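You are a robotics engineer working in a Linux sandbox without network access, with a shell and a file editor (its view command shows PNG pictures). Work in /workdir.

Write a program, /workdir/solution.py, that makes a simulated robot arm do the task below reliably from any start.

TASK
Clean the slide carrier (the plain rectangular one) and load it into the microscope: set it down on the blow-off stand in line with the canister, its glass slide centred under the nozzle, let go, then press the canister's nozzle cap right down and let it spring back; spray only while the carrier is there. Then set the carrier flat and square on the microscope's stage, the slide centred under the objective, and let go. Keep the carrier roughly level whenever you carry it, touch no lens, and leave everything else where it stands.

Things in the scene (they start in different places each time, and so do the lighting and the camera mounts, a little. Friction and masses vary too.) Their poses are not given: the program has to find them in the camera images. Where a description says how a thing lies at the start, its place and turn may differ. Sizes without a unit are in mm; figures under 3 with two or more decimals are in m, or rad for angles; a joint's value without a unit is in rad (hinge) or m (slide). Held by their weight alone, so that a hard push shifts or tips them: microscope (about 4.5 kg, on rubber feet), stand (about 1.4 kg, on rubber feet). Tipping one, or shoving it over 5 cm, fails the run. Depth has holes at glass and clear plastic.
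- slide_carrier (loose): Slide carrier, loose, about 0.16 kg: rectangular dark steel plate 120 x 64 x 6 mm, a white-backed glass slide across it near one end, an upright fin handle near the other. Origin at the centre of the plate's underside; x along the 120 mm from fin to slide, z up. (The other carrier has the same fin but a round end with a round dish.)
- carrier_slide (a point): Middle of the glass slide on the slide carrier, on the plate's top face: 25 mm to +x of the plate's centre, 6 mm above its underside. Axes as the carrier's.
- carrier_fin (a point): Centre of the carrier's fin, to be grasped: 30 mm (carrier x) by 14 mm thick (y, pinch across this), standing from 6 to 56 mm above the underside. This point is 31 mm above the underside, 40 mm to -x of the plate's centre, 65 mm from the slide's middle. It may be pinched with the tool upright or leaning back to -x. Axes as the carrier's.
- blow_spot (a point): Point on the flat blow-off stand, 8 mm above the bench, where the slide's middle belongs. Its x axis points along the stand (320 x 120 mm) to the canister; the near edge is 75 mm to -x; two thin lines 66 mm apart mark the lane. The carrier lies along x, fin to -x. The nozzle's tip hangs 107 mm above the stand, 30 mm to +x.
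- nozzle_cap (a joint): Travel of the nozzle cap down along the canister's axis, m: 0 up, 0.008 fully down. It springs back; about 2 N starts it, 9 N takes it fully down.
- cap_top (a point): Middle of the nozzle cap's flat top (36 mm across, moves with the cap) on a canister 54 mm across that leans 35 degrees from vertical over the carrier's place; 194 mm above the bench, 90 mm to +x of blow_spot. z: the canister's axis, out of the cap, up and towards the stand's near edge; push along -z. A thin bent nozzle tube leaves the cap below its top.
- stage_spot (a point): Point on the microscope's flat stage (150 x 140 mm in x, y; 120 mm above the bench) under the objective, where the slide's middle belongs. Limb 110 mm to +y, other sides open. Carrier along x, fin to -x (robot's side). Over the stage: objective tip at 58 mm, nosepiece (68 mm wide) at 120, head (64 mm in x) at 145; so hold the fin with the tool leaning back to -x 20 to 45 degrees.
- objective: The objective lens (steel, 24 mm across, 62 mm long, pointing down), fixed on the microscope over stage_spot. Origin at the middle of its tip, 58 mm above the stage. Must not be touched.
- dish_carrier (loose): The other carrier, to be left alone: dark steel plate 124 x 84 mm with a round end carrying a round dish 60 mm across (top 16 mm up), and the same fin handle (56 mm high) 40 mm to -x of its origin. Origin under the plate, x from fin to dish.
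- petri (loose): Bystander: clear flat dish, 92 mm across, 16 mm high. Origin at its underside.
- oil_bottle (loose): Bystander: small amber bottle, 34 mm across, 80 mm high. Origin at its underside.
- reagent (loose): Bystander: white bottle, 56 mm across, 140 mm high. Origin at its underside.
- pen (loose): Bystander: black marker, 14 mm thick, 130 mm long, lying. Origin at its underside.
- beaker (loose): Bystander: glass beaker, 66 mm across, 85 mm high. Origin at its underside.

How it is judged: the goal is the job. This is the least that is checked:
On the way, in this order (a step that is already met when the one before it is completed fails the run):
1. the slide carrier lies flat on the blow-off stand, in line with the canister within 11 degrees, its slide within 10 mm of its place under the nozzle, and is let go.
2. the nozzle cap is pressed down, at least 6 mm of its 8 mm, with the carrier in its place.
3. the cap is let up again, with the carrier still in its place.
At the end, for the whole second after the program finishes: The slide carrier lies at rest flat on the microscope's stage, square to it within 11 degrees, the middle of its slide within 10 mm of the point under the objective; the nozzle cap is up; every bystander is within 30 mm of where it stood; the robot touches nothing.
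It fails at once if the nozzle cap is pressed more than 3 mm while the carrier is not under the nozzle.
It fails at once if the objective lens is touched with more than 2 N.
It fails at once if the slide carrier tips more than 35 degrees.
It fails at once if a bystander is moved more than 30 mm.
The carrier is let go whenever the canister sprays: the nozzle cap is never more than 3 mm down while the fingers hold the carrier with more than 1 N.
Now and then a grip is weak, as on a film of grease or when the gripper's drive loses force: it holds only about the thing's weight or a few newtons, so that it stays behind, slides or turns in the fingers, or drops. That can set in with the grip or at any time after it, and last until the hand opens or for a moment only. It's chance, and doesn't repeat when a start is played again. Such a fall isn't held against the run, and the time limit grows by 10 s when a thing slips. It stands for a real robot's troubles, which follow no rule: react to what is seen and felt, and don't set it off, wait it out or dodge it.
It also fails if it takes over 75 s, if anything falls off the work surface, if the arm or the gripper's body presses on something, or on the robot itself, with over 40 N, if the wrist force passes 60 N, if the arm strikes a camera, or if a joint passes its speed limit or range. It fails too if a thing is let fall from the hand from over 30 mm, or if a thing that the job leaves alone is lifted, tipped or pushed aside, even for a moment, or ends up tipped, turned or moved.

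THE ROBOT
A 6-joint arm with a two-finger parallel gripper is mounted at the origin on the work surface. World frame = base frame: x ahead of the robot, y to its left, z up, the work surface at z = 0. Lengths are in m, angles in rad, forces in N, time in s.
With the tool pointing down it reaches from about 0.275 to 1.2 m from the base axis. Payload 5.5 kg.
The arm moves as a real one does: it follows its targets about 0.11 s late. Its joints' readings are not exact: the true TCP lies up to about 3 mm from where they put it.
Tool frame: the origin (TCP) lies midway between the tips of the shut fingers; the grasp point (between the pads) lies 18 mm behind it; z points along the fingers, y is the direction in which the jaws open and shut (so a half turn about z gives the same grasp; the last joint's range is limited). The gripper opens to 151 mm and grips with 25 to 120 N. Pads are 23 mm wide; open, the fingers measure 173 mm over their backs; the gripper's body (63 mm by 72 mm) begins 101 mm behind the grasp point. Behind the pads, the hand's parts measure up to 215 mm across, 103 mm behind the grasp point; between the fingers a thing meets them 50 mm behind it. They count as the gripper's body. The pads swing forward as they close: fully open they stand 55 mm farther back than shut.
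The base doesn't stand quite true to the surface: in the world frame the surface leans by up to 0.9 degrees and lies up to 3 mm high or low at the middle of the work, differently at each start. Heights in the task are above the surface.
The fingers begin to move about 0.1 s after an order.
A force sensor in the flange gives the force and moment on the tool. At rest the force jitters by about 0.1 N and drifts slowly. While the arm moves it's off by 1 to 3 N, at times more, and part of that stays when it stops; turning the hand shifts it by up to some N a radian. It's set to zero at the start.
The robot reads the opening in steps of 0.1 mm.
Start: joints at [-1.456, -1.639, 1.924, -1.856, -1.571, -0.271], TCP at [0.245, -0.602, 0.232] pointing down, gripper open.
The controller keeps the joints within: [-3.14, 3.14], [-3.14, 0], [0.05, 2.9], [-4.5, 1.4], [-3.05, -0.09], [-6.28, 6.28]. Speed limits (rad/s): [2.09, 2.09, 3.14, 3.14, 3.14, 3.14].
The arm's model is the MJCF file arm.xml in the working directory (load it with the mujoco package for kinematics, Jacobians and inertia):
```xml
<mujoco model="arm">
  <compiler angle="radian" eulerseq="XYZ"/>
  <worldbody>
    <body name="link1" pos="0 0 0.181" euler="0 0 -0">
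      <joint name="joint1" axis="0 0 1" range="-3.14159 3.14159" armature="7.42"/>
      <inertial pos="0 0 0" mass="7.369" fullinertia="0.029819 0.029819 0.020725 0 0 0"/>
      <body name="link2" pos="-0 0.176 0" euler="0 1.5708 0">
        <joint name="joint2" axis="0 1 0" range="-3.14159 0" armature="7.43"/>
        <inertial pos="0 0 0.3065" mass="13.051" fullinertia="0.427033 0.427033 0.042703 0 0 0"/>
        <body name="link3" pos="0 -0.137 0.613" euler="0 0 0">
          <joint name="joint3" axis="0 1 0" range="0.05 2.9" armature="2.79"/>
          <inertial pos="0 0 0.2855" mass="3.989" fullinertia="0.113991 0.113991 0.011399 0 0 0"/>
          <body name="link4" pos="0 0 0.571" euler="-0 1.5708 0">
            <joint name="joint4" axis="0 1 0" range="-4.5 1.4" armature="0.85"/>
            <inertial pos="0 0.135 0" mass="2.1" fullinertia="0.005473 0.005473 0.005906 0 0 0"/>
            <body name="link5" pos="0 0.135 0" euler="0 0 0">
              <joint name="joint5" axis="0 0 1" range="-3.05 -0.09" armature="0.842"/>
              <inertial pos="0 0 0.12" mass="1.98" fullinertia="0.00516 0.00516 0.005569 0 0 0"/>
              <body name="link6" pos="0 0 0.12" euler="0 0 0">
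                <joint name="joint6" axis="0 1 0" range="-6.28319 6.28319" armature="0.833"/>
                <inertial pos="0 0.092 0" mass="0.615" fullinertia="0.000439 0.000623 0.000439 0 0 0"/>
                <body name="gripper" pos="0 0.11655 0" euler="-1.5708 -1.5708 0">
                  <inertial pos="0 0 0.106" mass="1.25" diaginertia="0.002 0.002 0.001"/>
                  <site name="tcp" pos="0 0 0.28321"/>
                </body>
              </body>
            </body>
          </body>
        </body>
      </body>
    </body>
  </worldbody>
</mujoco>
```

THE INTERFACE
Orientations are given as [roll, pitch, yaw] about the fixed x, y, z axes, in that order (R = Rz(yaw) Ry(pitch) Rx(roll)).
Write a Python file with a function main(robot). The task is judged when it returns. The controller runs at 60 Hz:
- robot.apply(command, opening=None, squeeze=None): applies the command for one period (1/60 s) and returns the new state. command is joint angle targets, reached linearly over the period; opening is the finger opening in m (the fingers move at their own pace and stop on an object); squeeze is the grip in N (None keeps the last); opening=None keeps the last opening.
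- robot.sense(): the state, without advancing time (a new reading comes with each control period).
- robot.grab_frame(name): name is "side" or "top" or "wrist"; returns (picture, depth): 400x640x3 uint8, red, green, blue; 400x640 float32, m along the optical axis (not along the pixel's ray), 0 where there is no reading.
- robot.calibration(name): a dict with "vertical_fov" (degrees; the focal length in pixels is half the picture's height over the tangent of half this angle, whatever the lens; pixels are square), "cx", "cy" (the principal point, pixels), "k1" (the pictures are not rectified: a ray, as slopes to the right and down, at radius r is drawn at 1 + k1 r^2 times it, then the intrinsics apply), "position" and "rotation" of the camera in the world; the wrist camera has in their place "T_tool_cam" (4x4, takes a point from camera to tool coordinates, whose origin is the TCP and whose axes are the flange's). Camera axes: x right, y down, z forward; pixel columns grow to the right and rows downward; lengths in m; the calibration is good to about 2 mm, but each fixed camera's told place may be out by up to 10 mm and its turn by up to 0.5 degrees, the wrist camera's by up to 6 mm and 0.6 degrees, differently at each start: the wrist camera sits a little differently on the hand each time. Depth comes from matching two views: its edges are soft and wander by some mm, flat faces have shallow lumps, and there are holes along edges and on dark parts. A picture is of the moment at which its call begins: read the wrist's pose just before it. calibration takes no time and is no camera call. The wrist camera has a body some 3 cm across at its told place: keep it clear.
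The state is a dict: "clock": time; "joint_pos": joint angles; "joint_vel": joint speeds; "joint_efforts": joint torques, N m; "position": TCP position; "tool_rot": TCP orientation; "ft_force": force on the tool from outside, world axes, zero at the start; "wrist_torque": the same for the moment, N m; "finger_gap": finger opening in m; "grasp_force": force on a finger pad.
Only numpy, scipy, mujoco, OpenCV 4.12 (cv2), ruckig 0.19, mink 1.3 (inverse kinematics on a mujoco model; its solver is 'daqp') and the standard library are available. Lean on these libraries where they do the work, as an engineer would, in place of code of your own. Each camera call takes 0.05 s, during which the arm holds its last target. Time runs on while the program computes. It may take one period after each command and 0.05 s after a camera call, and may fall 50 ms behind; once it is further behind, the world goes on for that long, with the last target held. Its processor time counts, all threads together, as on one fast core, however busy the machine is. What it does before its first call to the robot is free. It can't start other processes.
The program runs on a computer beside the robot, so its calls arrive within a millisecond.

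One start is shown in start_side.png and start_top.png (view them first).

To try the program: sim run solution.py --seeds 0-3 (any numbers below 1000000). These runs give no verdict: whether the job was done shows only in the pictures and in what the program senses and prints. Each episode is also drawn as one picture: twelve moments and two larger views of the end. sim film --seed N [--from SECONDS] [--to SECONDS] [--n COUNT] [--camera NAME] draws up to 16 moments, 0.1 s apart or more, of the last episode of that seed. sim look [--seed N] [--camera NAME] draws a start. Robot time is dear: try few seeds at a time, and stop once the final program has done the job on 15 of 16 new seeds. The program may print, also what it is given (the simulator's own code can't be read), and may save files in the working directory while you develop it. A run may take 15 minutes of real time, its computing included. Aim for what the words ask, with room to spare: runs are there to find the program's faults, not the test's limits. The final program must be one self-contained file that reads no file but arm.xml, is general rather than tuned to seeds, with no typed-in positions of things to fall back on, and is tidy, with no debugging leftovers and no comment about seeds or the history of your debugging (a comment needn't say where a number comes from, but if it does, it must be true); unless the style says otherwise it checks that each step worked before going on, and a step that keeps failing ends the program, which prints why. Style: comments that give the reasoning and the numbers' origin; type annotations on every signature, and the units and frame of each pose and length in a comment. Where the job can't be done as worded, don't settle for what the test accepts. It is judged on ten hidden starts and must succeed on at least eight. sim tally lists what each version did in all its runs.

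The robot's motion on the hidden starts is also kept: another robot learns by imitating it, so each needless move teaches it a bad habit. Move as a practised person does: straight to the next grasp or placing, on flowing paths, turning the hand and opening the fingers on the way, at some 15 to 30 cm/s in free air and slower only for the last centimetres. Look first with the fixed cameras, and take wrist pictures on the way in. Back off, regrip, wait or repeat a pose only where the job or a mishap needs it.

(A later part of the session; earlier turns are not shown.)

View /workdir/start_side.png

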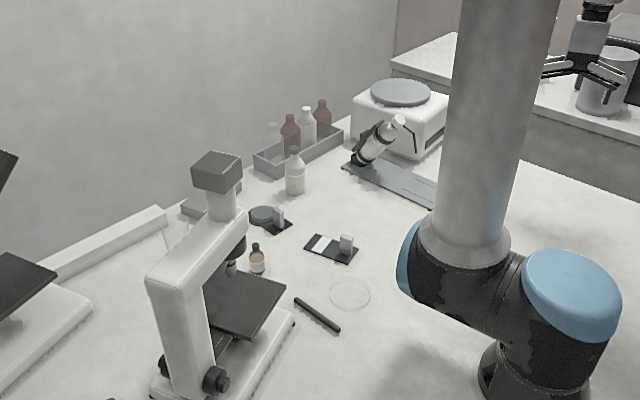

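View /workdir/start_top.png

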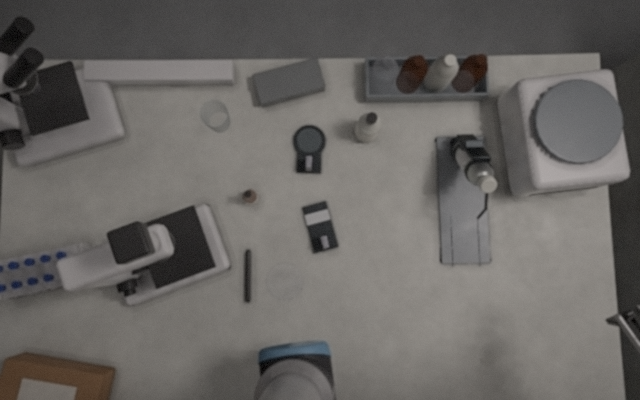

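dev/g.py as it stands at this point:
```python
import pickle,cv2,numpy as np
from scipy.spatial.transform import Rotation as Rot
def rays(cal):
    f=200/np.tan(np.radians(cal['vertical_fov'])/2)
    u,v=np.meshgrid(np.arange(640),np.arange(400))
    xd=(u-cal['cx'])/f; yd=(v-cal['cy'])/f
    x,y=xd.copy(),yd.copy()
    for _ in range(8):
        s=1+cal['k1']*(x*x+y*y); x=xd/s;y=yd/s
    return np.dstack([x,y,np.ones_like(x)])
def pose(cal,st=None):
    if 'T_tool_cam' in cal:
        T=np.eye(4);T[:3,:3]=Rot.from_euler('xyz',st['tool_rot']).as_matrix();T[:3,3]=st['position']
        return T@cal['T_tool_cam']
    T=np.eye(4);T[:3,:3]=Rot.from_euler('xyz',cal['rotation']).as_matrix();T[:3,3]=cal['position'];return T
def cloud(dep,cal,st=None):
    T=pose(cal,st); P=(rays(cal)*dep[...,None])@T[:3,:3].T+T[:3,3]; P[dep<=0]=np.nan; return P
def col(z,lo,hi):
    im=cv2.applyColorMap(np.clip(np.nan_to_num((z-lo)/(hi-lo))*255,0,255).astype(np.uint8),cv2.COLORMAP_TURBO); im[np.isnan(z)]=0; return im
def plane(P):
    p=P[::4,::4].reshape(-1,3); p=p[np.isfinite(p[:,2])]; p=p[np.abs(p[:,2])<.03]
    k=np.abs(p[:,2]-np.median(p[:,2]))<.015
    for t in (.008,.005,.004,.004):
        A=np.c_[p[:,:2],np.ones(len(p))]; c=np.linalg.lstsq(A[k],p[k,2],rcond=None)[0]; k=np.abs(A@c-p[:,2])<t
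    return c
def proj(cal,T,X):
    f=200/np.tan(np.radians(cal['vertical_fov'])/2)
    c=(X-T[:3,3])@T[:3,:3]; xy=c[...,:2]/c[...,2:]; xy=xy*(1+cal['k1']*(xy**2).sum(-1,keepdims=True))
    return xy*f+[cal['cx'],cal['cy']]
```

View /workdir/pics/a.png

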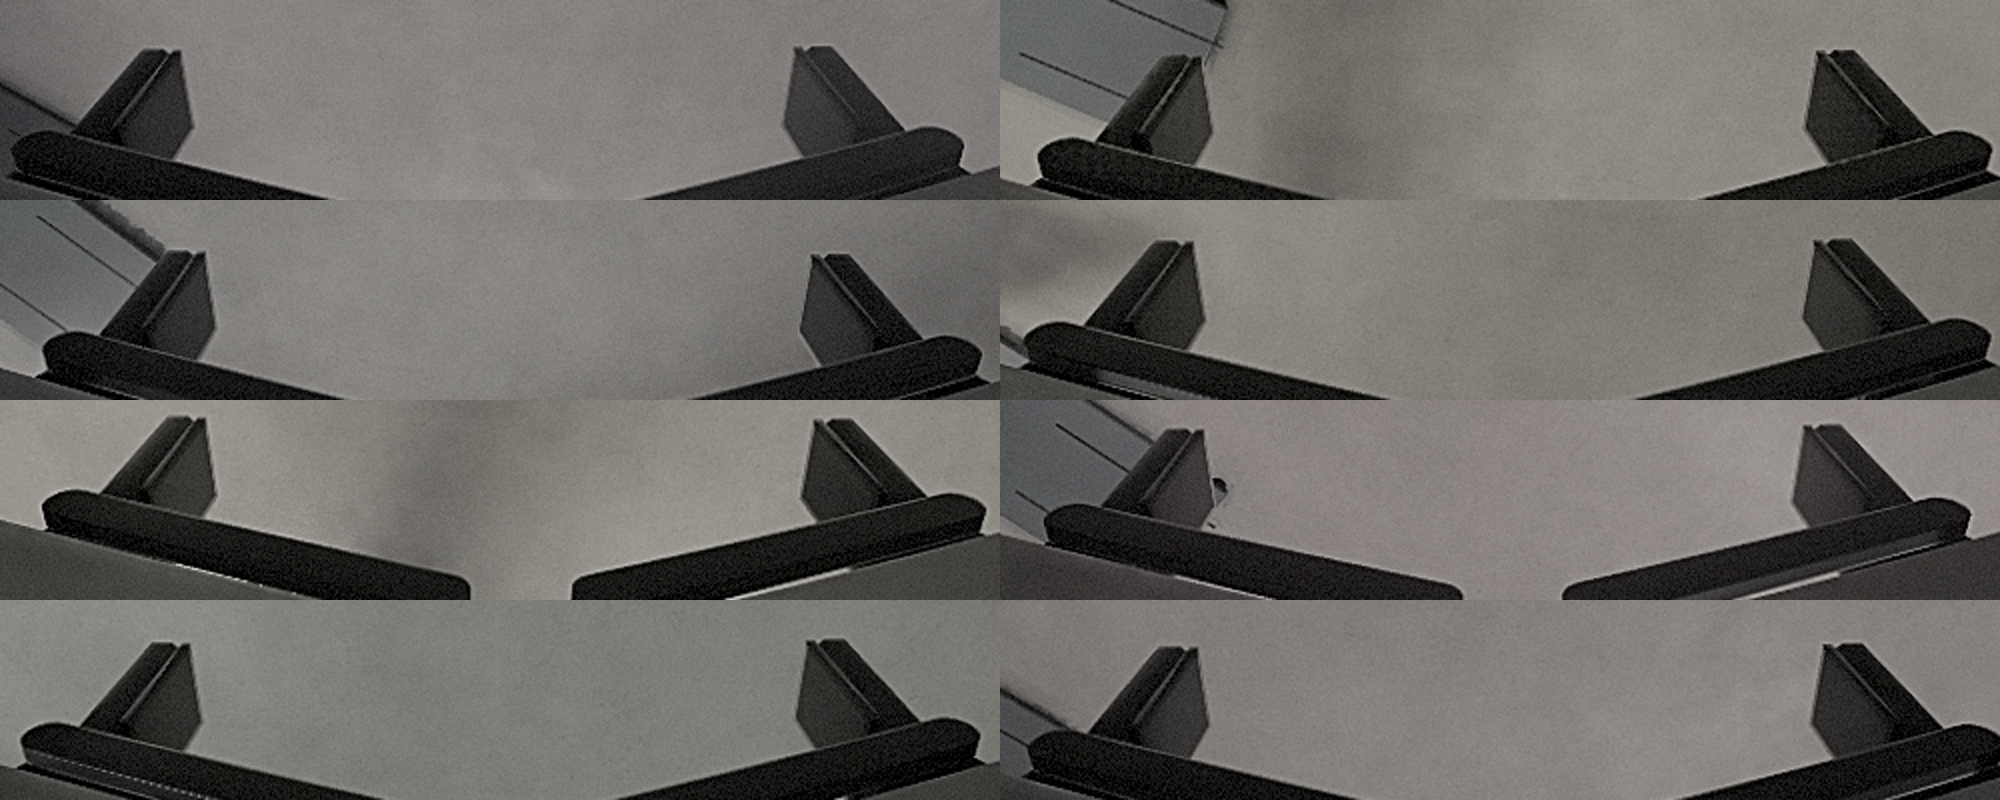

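```bash
cd /workdir; cat > dev/p0.py <<'E'
from g import *
import time
def frame(x,y,z,yaw):
    T=np.eye(4);T[:3,:3]=Rot.from_euler('z',yaw).as_matrix();T[:3,3]=x,y,z;return T
def coarse(img,dep,cal):
    P=cloud(dep,cal); c=plane(P); h=np.nan_to_num(P[...,2]-P[...,:2]@c[:2]-c[2],nan=-1)
    out={}
    # microscope
    n,l,st,_=cv2.connectedComponentsWithStats((np.abs(h-.415)<.012).astype(np.uint8))
    best=0
    for k in range(1,n):
        if st[k,4]<150: continue
        m=P[l==k][:,:2].mean(0); d=np.linalg.norm(P[...,:2]-m,axis=2)
        s=((np.abs(h-.12)<.008)&(d<.1)).sum()
        if s>best:
            best=s; q=P[(np.abs(h-.314)<.008)&(d<.2)&(d>.07)][:,:2].mean(0)-m
            out['scope']=(*m,.12+m@c[:2]+c[2],np.arctan2(q[1],q[0])-np.pi/2)
    n,l,st,_=cv2.connectedComponentsWithStats((h>.06).astype(np.uint8))
    for k in range(1,n):
        if not 400<st[k,4]<3000: continue
        p=P[l==k];hh=h[l==k];top=np.percentile(hh,99)
        if .18<top<.22:
            cap=p[hh>top-.015][:,:2].mean(0); b=p[(hh>.09)&(hh<.15)][:,:2]; b=b[np.linalg.norm(b-cap,axis=1)>.03]; a=np.median(b,0)-cap
            yaw=np.arctan2(a[1],a[0]);m=cap-.095*a/np.linalg.norm(a)
            out['stand']=(*m,.008+m@c[:2]+c[2],yaw)
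    n,l,st,_=cv2.connectedComponentsWithStats((dep==0).astype(np.uint8))
    R=rays(cal)@pose(cal)[:3,:3].T; o=pose(cal)[:3,3]; G=o+R*((.006-o[2])/R[...,2:])
    for k in range(1,n):
        if 120<st[k,4]<400:
            g=G[l==k][:,:2]; (cx,cy),(w,hh),a=cv2.minAreaRect(g.astype(np.float32))
            if .05<max(w,hh)<.072 and .017<min(w,hh)<.032:
                yaw=np.radians(a)+(np.pi/2 if w>hh else 0); yaw=(yaw+np.pi/2)%np.pi-np.pi/2
                out['car']=(cx-.025*np.cos(yaw),cy-.025*np.sin(yaw),cx*c[0]+cy*c[1]+c[2],yaw)
    return out
if __name__=='__main__':
  for i in range(12):
    d=pickle.load(open(f'data/s{i}.pkl','rb'))
    o=coarse(*d['top'],d['top_cal']); print({k:(np.round(v[:3],3).tolist(),round(np.degrees(v[3]))) for k,v in o.items()})
E
python dev/p0.py
```

```text
{'scope': ([0.493, 0.235, 0.116], 27), 'stand': ([0.444, -0.244, 0.001], -4), 'car': ([0.578, -0.112, -0.008], 6)}
{'scope': ([0.55, 0.225, 0.128], -2), 'stand': ([0.452, -0.396, 0.01], 7), 'car': ([0.66, 0.0, 0.005], -8)}
{'scope': ([0.465, 0.174, 0.126], -1), 'stand': ([0.464, -0.33, 0.009], -15), 'car': ([0.601, -0.105, 0.004], -22)}
{'scope': ([0.544, 0.259, 0.122], 15), 'stand': ([0.43, -0.194, 0.009], -14), 'car': ([0.482, 0.223, 0.002], 8)}
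{'scope': ([0.591, 0.323, 0.121], 6), 'stand': ([0.475, -0.172, 0.003], -15), 'car': ([0.57, 0.135, -0.002], -18)}
{'scope': ([0.585, 0.304, 0.118], -1), 'stand': ([0.429, -0.333, 0.009], -12), 'car': ([0.504, 0.112, -0.001], 9)}
{'scope': ([0.529, 0.229, 0.123], 4), 'stand': ([0.481, -0.163, 0.006], 2), 'car': ([0.525, 0.076, 0.002], -7)}
{'scope': ([0.517, 0.279, 0.124], 9), 'stand': ([0.488, -0.248, 0.014], -11), 'car': ([0.659, -0.09, 0.003], 15)}
{'scope': ([0.496, 0.221, 0.117], 22), 'stand': ([0.486, -0.218, 0.007], 6), 'car': ([0.134, 0.108, 0.0], 87)}
{'scope': ([0.584, 0.309, 0.125], 22), 'stand': ([0.49, -0.256, 0.014], -8), 'car': ([0.669, -0.099, 0.005], -19)}
{'scope': ([0.43, 0.278, 0.113], -3), 'stand': ([0.399, -0.276, 0.004], -12), 'car': ([0.537, 0.024, -0.006], 14)}
{'scope': ([0.497, 0.275, 0.127], 2), 'stand': ([0.51, -0.234, 0.008], 5), 'car': ([0.524, 0.018, 0.003], -22)}
```

```bash
cd /workdir; cat > dev/ex.py <<'E'
import sys; sys.path.insert(0,'/workdir/dev')
from p0 import *
import mujoco, mink, collections
DT=1/60
class Arm:
    def __init__(s,robot):
        s.r=robot; s.m=mujoco.MjModel.from_xml_path('/workdir/arm.xml'); s.c=mink.Configuration(s.m)
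        s.t=mink.FrameTask('tcp','site',1.,1.); s.st=robot.sense(); s.c.update(s.st['joint_pos'])
        s.p=np.r_[s.st['position']+[0,0,.018],s.st['tool_rot'][2],0.]
        s.w=np.hanning(32)[1:-1]; s.w/=s.w.sum(); s.h=collections.deque([s.p]*30,30); s.log=[]; s.fr=[]; s.op=None
    def tick(s):
        s.h.append(s.p); p=s.w@np.array(s.h)
        R=Rot.from_euler('xyz',[np.pi,-p[4],p[3]]).as_matrix(); T=np.eye(4);T[:3,:3]=R;T[:3,3]=p[:3]+.018*R[:,2]
        s.t.set_target(mink.SE3.from_matrix(T))
        for _ in range(2): s.c.integrate_inplace(mink.solve_ik(s.c,[s.t],DT,'daqp',1e-6),DT)
        s.st=s.r.apply(s.c.q.copy(),s.op,60); s.log.append((s.c.q.copy(),T[:3,3].copy(),s.st))
    def move(s,g,v=.28,settle=True,snap=None):
        g=np.array(g); i=0
        while True:
            d=g-s.p; n=max(np.linalg.norm(d[:3])/v,np.abs(d[3:]).max()/.8)/DT
            s.p=s.p+d/max(n,1); s.tick(); i+=1
            if i==snap: s.look('mov')
            if n<=1: break
        if settle:
            for _ in range(40): s.tick()
    def look(s,tag):
        st=s.r.sense(); s.fr.append((tag,st,s.r.grab_frame('wrist')))
def at(o,x,y,z,lean):
    c,s=np.cos(o[3]),np.sin(o[3]); return [o[0]+c*x-s*y,o[1]+s*x+c*y,o[2]+z,o[3],np.radians(lean)]
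def main(robot):
    top=robot.grab_frame('top'); cal=robot.calibration('top'); o=coarse(*top,cal); a=Arm(robot); a.look('start'); side=robot.grab_frame('side')
    S,M,C=o['stand'],o['scope'],o['car']; a.op=.045
    a.move(at(S,-.09,0,.2,20),snap=50); a.look('stand_hi')
    a.move(at(S,-.065,0,.09,20)); a.look('stand_lo'); a.op=0.
    a.move(at(S,-.04,0,.27,35),settle=False)
    a.move(at(S,.09-.574*.07,0,.186+.819*.07,35)); a.look('cap')
    a.move(at(S,-.04,0,.27,25),settle=False); a.op=.045
    a.move(at(C,-.08,0,.2,20)); a.look('car_hi')
    a.move(at(C,-.06,0,.1,20)); a.look('car_lo'); a.op=.014
    a.move(at(C,-.08,0,.2,20),settle=False)
    a.move(at(M,-.15,-.12,.08,30)); a.look('mic_a')
    a.move(at(M,-.14,0,.06,30)); a.look('mic_b')
    a.move(at(M,-.10,0,.055,33)); a.look('mic_c')
    pickle.dump(dict(o=o,top=top,cal=cal,side=side,scal=robot.calibration('side'),wcal=robot.calibration('wrist'),fr=a.fr,log=a.log),open(f'/workdir/data/ex_{cal["position"][0]:.4f}.pkl','wb'))
E
sim run dev/ex.py --seeds 0-1; ls data pics; cat > dev/v5.py <<'E'
from g import *
import glob
d=pickle.load(open(sorted(glob.glob('data/ex*'))[0],'rb'))
ims=[np.hstack([f[2][0][...,::-1],col(cloud(f[2][1],d['wcal'],f[1])[...,2],-.02,.25)]) for f in d['fr'][1:]]
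ims.append(ims[0]*0)
cv2.imwrite('pics/a.png',np.vstack(ims[1:4]));cv2.imwrite('pics/b.png',np.vstack(ims[4:9]))
E
python dev/v5.py
```

View /workdir/pics/a.png

View /workdir/pics/b.png

```text
seed 0: ran (14.4 s, 0.05 s of it while the program computed)
  peaks (forces smoothed over 0.04 s; joint_speed as a share of its limit): {'wrist_N': 2.9, 'joint_speed': 0.6}
seed 1: ran (13.17 s, 0.07 s of it while the program computed)
  peaks (forces smoothed over 0.04 s; joint_speed as a share of its limit): {'wrist_N': 3.56, 'joint_speed': 0.43}
seed 0 drawn, picture: /workdir/pics/film_14_0.png
seed 1 drawn, picture: /workdir/pics/film_14_1.png
2 run
data:
ex_0.4338.pkl
ex_0.4406.pkl
s0.pkl
s1.pkl
s10.pkl
s11.pkl
s2.pkl
s3.pkl
s4.pkl
s5.pkl
s6.pkl
s7.pkl
s8.pkl
s9.pkl

pics:
a.png
all_side.png
all_top.png
film_14_0.png
film_14_1.png
```

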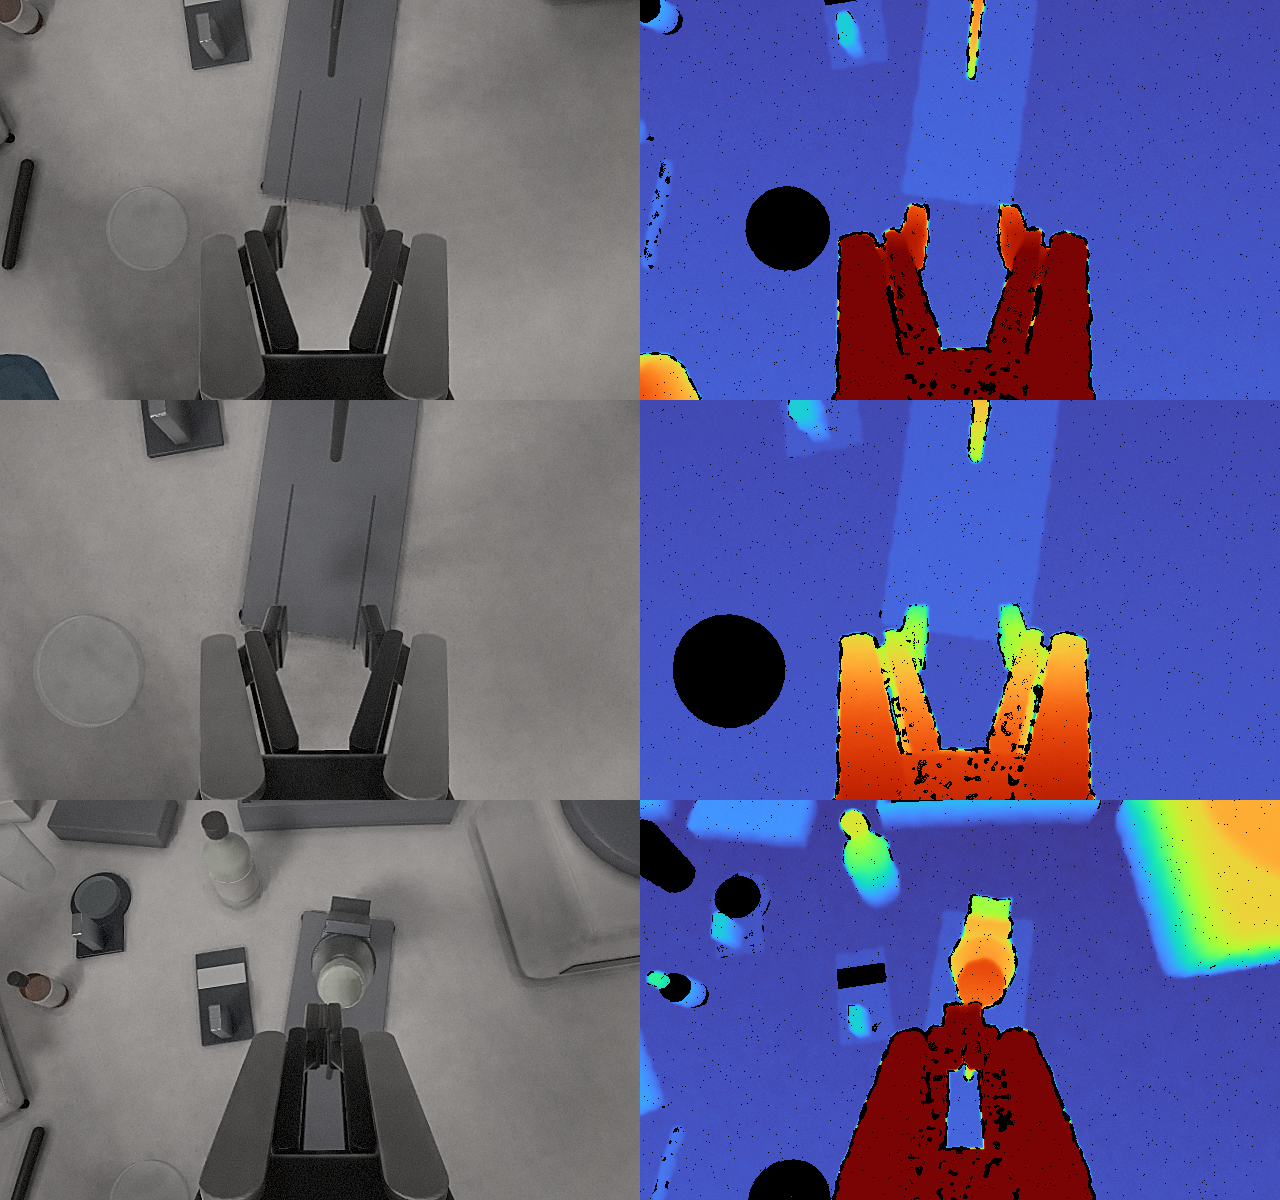

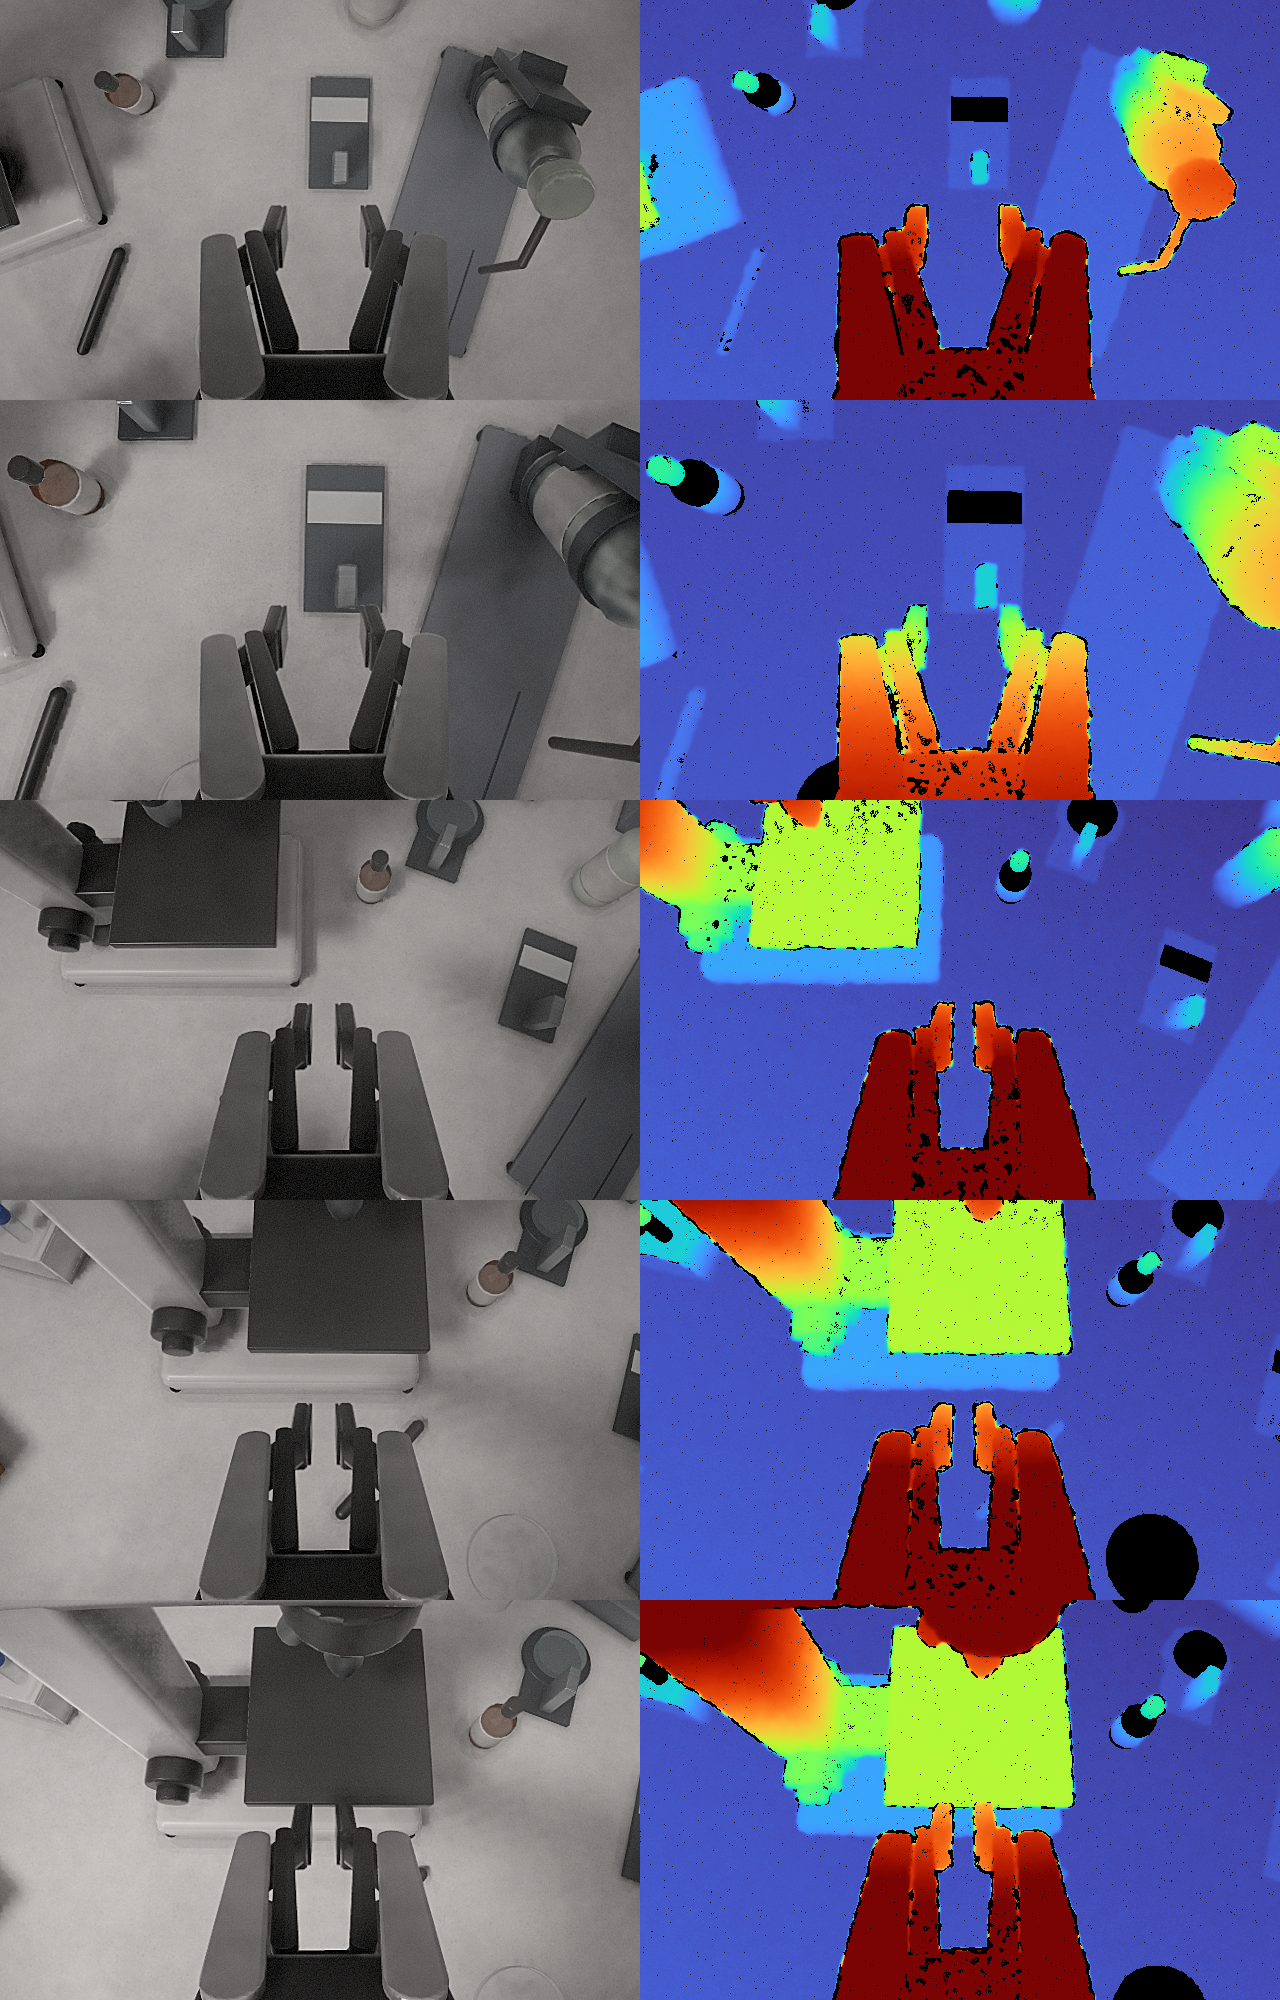

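```bash
cd /workdir; cat >> dev/g.py <<'E'
def plot(series,path,w=1600,h=220):
    rows=[]
    for name,t,Y in series:
        Y=np.asarray(Y,float).reshape(len(t),-1); t=np.asarray(t); im=np.full((h,w,3),255,np.uint8); lo,hi=np.nanmin(Y),np.nanmax(Y); hi=max(hi,lo+1e-9)
        for s in np.arange(np.ceil(t[0]),t[-1]):
            x=int((s-t[0])/(t[-1]-t[0])*(w-1)); cv2.line(im,(x,0),(x,h),(220,220,220)); cv2.putText(im,f'{s:.0f}',(x,h-3),0,.4,(0,0,0))
        for k in range(Y.shape[1]):
            cv2.polylines(im,[np.c_[(t-t[0])/(t[-1]-t[0])*(w-1),(hi-Y[:,k])/(hi-lo)*(h-20)+10].astype(np.int32)],False,[(0,0,255),(0,160,0),(255,0,0),(0,0,0),(200,0,200),(0,160,200)][k],1,cv2.LINE_AA)
        cv2.putText(im,f'{name} [{lo:.4g},{hi:.4g}]',(5,14),0,.5,(0,0,0)); im[-1]=0; rows.append(im)
    cv2.imwrite(path,np.vstack(rows))
E
cat > dev/v6.py <<'E'
from g import *
import glob
d=pickle.load(open(sorted(glob.glob('data/ex*'))[0],'rb'))
L=d['log']; t=np.array([l[2]['clock'] for l in L]); G=lambda k:np.array([l[2][k] for l in L])
sp=np.r_[0,np.linalg.norm(np.diff(G('position'),axis=0),axis=1)/np.diff(t)]
cs=np.r_[0,np.linalg.norm(np.diff([l[1] for l in L],axis=0),axis=1)/np.diff(t)]
plot([('speed',t,np.c_[sp,cs]),('qd',t,G('joint_vel')),('F',t,G('ft_force')),('M',t,G('wrist_torque')),('gap',t,G('finger_gap')),('err',t,G('position')-[l[1] for l in L])],'pics/a.png')
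print(np.c_[t,sp,cs,G('joint_vel')[:,0]][44:66].round(3))
for f in d['fr']: print(f[0],f[1]['clock'],f[1]['finger_gap'],f[1]['joint_pos'].round(2))
ims=[cv2.resize(d['fr'][k][2][0][a:a+200,b:b+200,::-1],None,fx=4,fy=4,interpolation=cv2.INTER_CUBIC) for k,a,b in [(6,50,240),(9,100,230)]]
cv2.imwrite('pics/b.png',np.hstack(ims))
E
python dev/v6.py
```

View /workdir/pics/a.png

View /workdir/pics/b.png

View /workdir/pics/film_14_0.png

```text
[[0.975 0.271 0.271 0.084]
 [0.992 0.271 0.271 0.083]
 [1.008 0.273 0.273 0.081]
 [1.025 0.271 0.272 0.078]
 [1.042 0.271 0.272 0.076]
 [1.058 0.273 0.274 0.074]
 [1.125 0.259 0.068 0.056]
 [1.142 0.19  0.272 0.043]
 [1.158 0.158 0.274 0.031]
 [1.175 0.146 0.272 0.032]
 [1.192 0.158 0.273 0.036]
 [1.208 0.18  0.274 0.04 ]
 [1.225 0.201 0.273 0.042]
 [1.242 0.22  0.273 0.046]
 [1.258 0.237 0.275 0.047]
 [1.275 0.247 0.273 0.048]
 [1.292 0.255 0.273 0.048]
 [1.308 0.263 0.275 0.047]
 [1.325 0.267 0.273 0.046]
 [1.342 0.268 0.274 0.044]
 [1.358 0.271 0.275 0.043]
 [1.375 0.271 0.274 0.041]]
start 0.125 0.150792 [-1.46 -1.64  1.92 -1.86 -1.57 -0.27]
mov 1.0583 0.045018 [-1.41 -1.88  2.17 -1.96 -1.5  -0.61]
stand_hi 2.3583 0.045018 [-1.37 -2.31  2.46 -1.81 -1.23 -1.29]
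stand_lo 3.4917 0.045018 [-1.29 -2.15  2.62 -2.16 -1.24 -1.21]
cap 5.2083 0.0 [-1.21 -2.17  2.46 -2.14 -1.02 -1.07]
car_hi 6.8917 0.045018 [-0.81 -2.09  2.43 -2.12 -1.29 -0.9 ]
car_lo 7.975 0.045018 [-0.77 -1.92  2.54 -2.42 -1.3  -0.85]
mic_a 9.7917 0.014029999999999999 [-0.9  -2.58  2.57 -1.68 -1.06 -1.33]
mic_b 10.9583 0.014029999999999999 [-0.53 -2.71  2.65 -1.82 -1.14 -0.93]
mic_c 11.825 0.014029999999999999 [-0.4  -2.57  2.69 -2.09 -1.14 -0.78]
```

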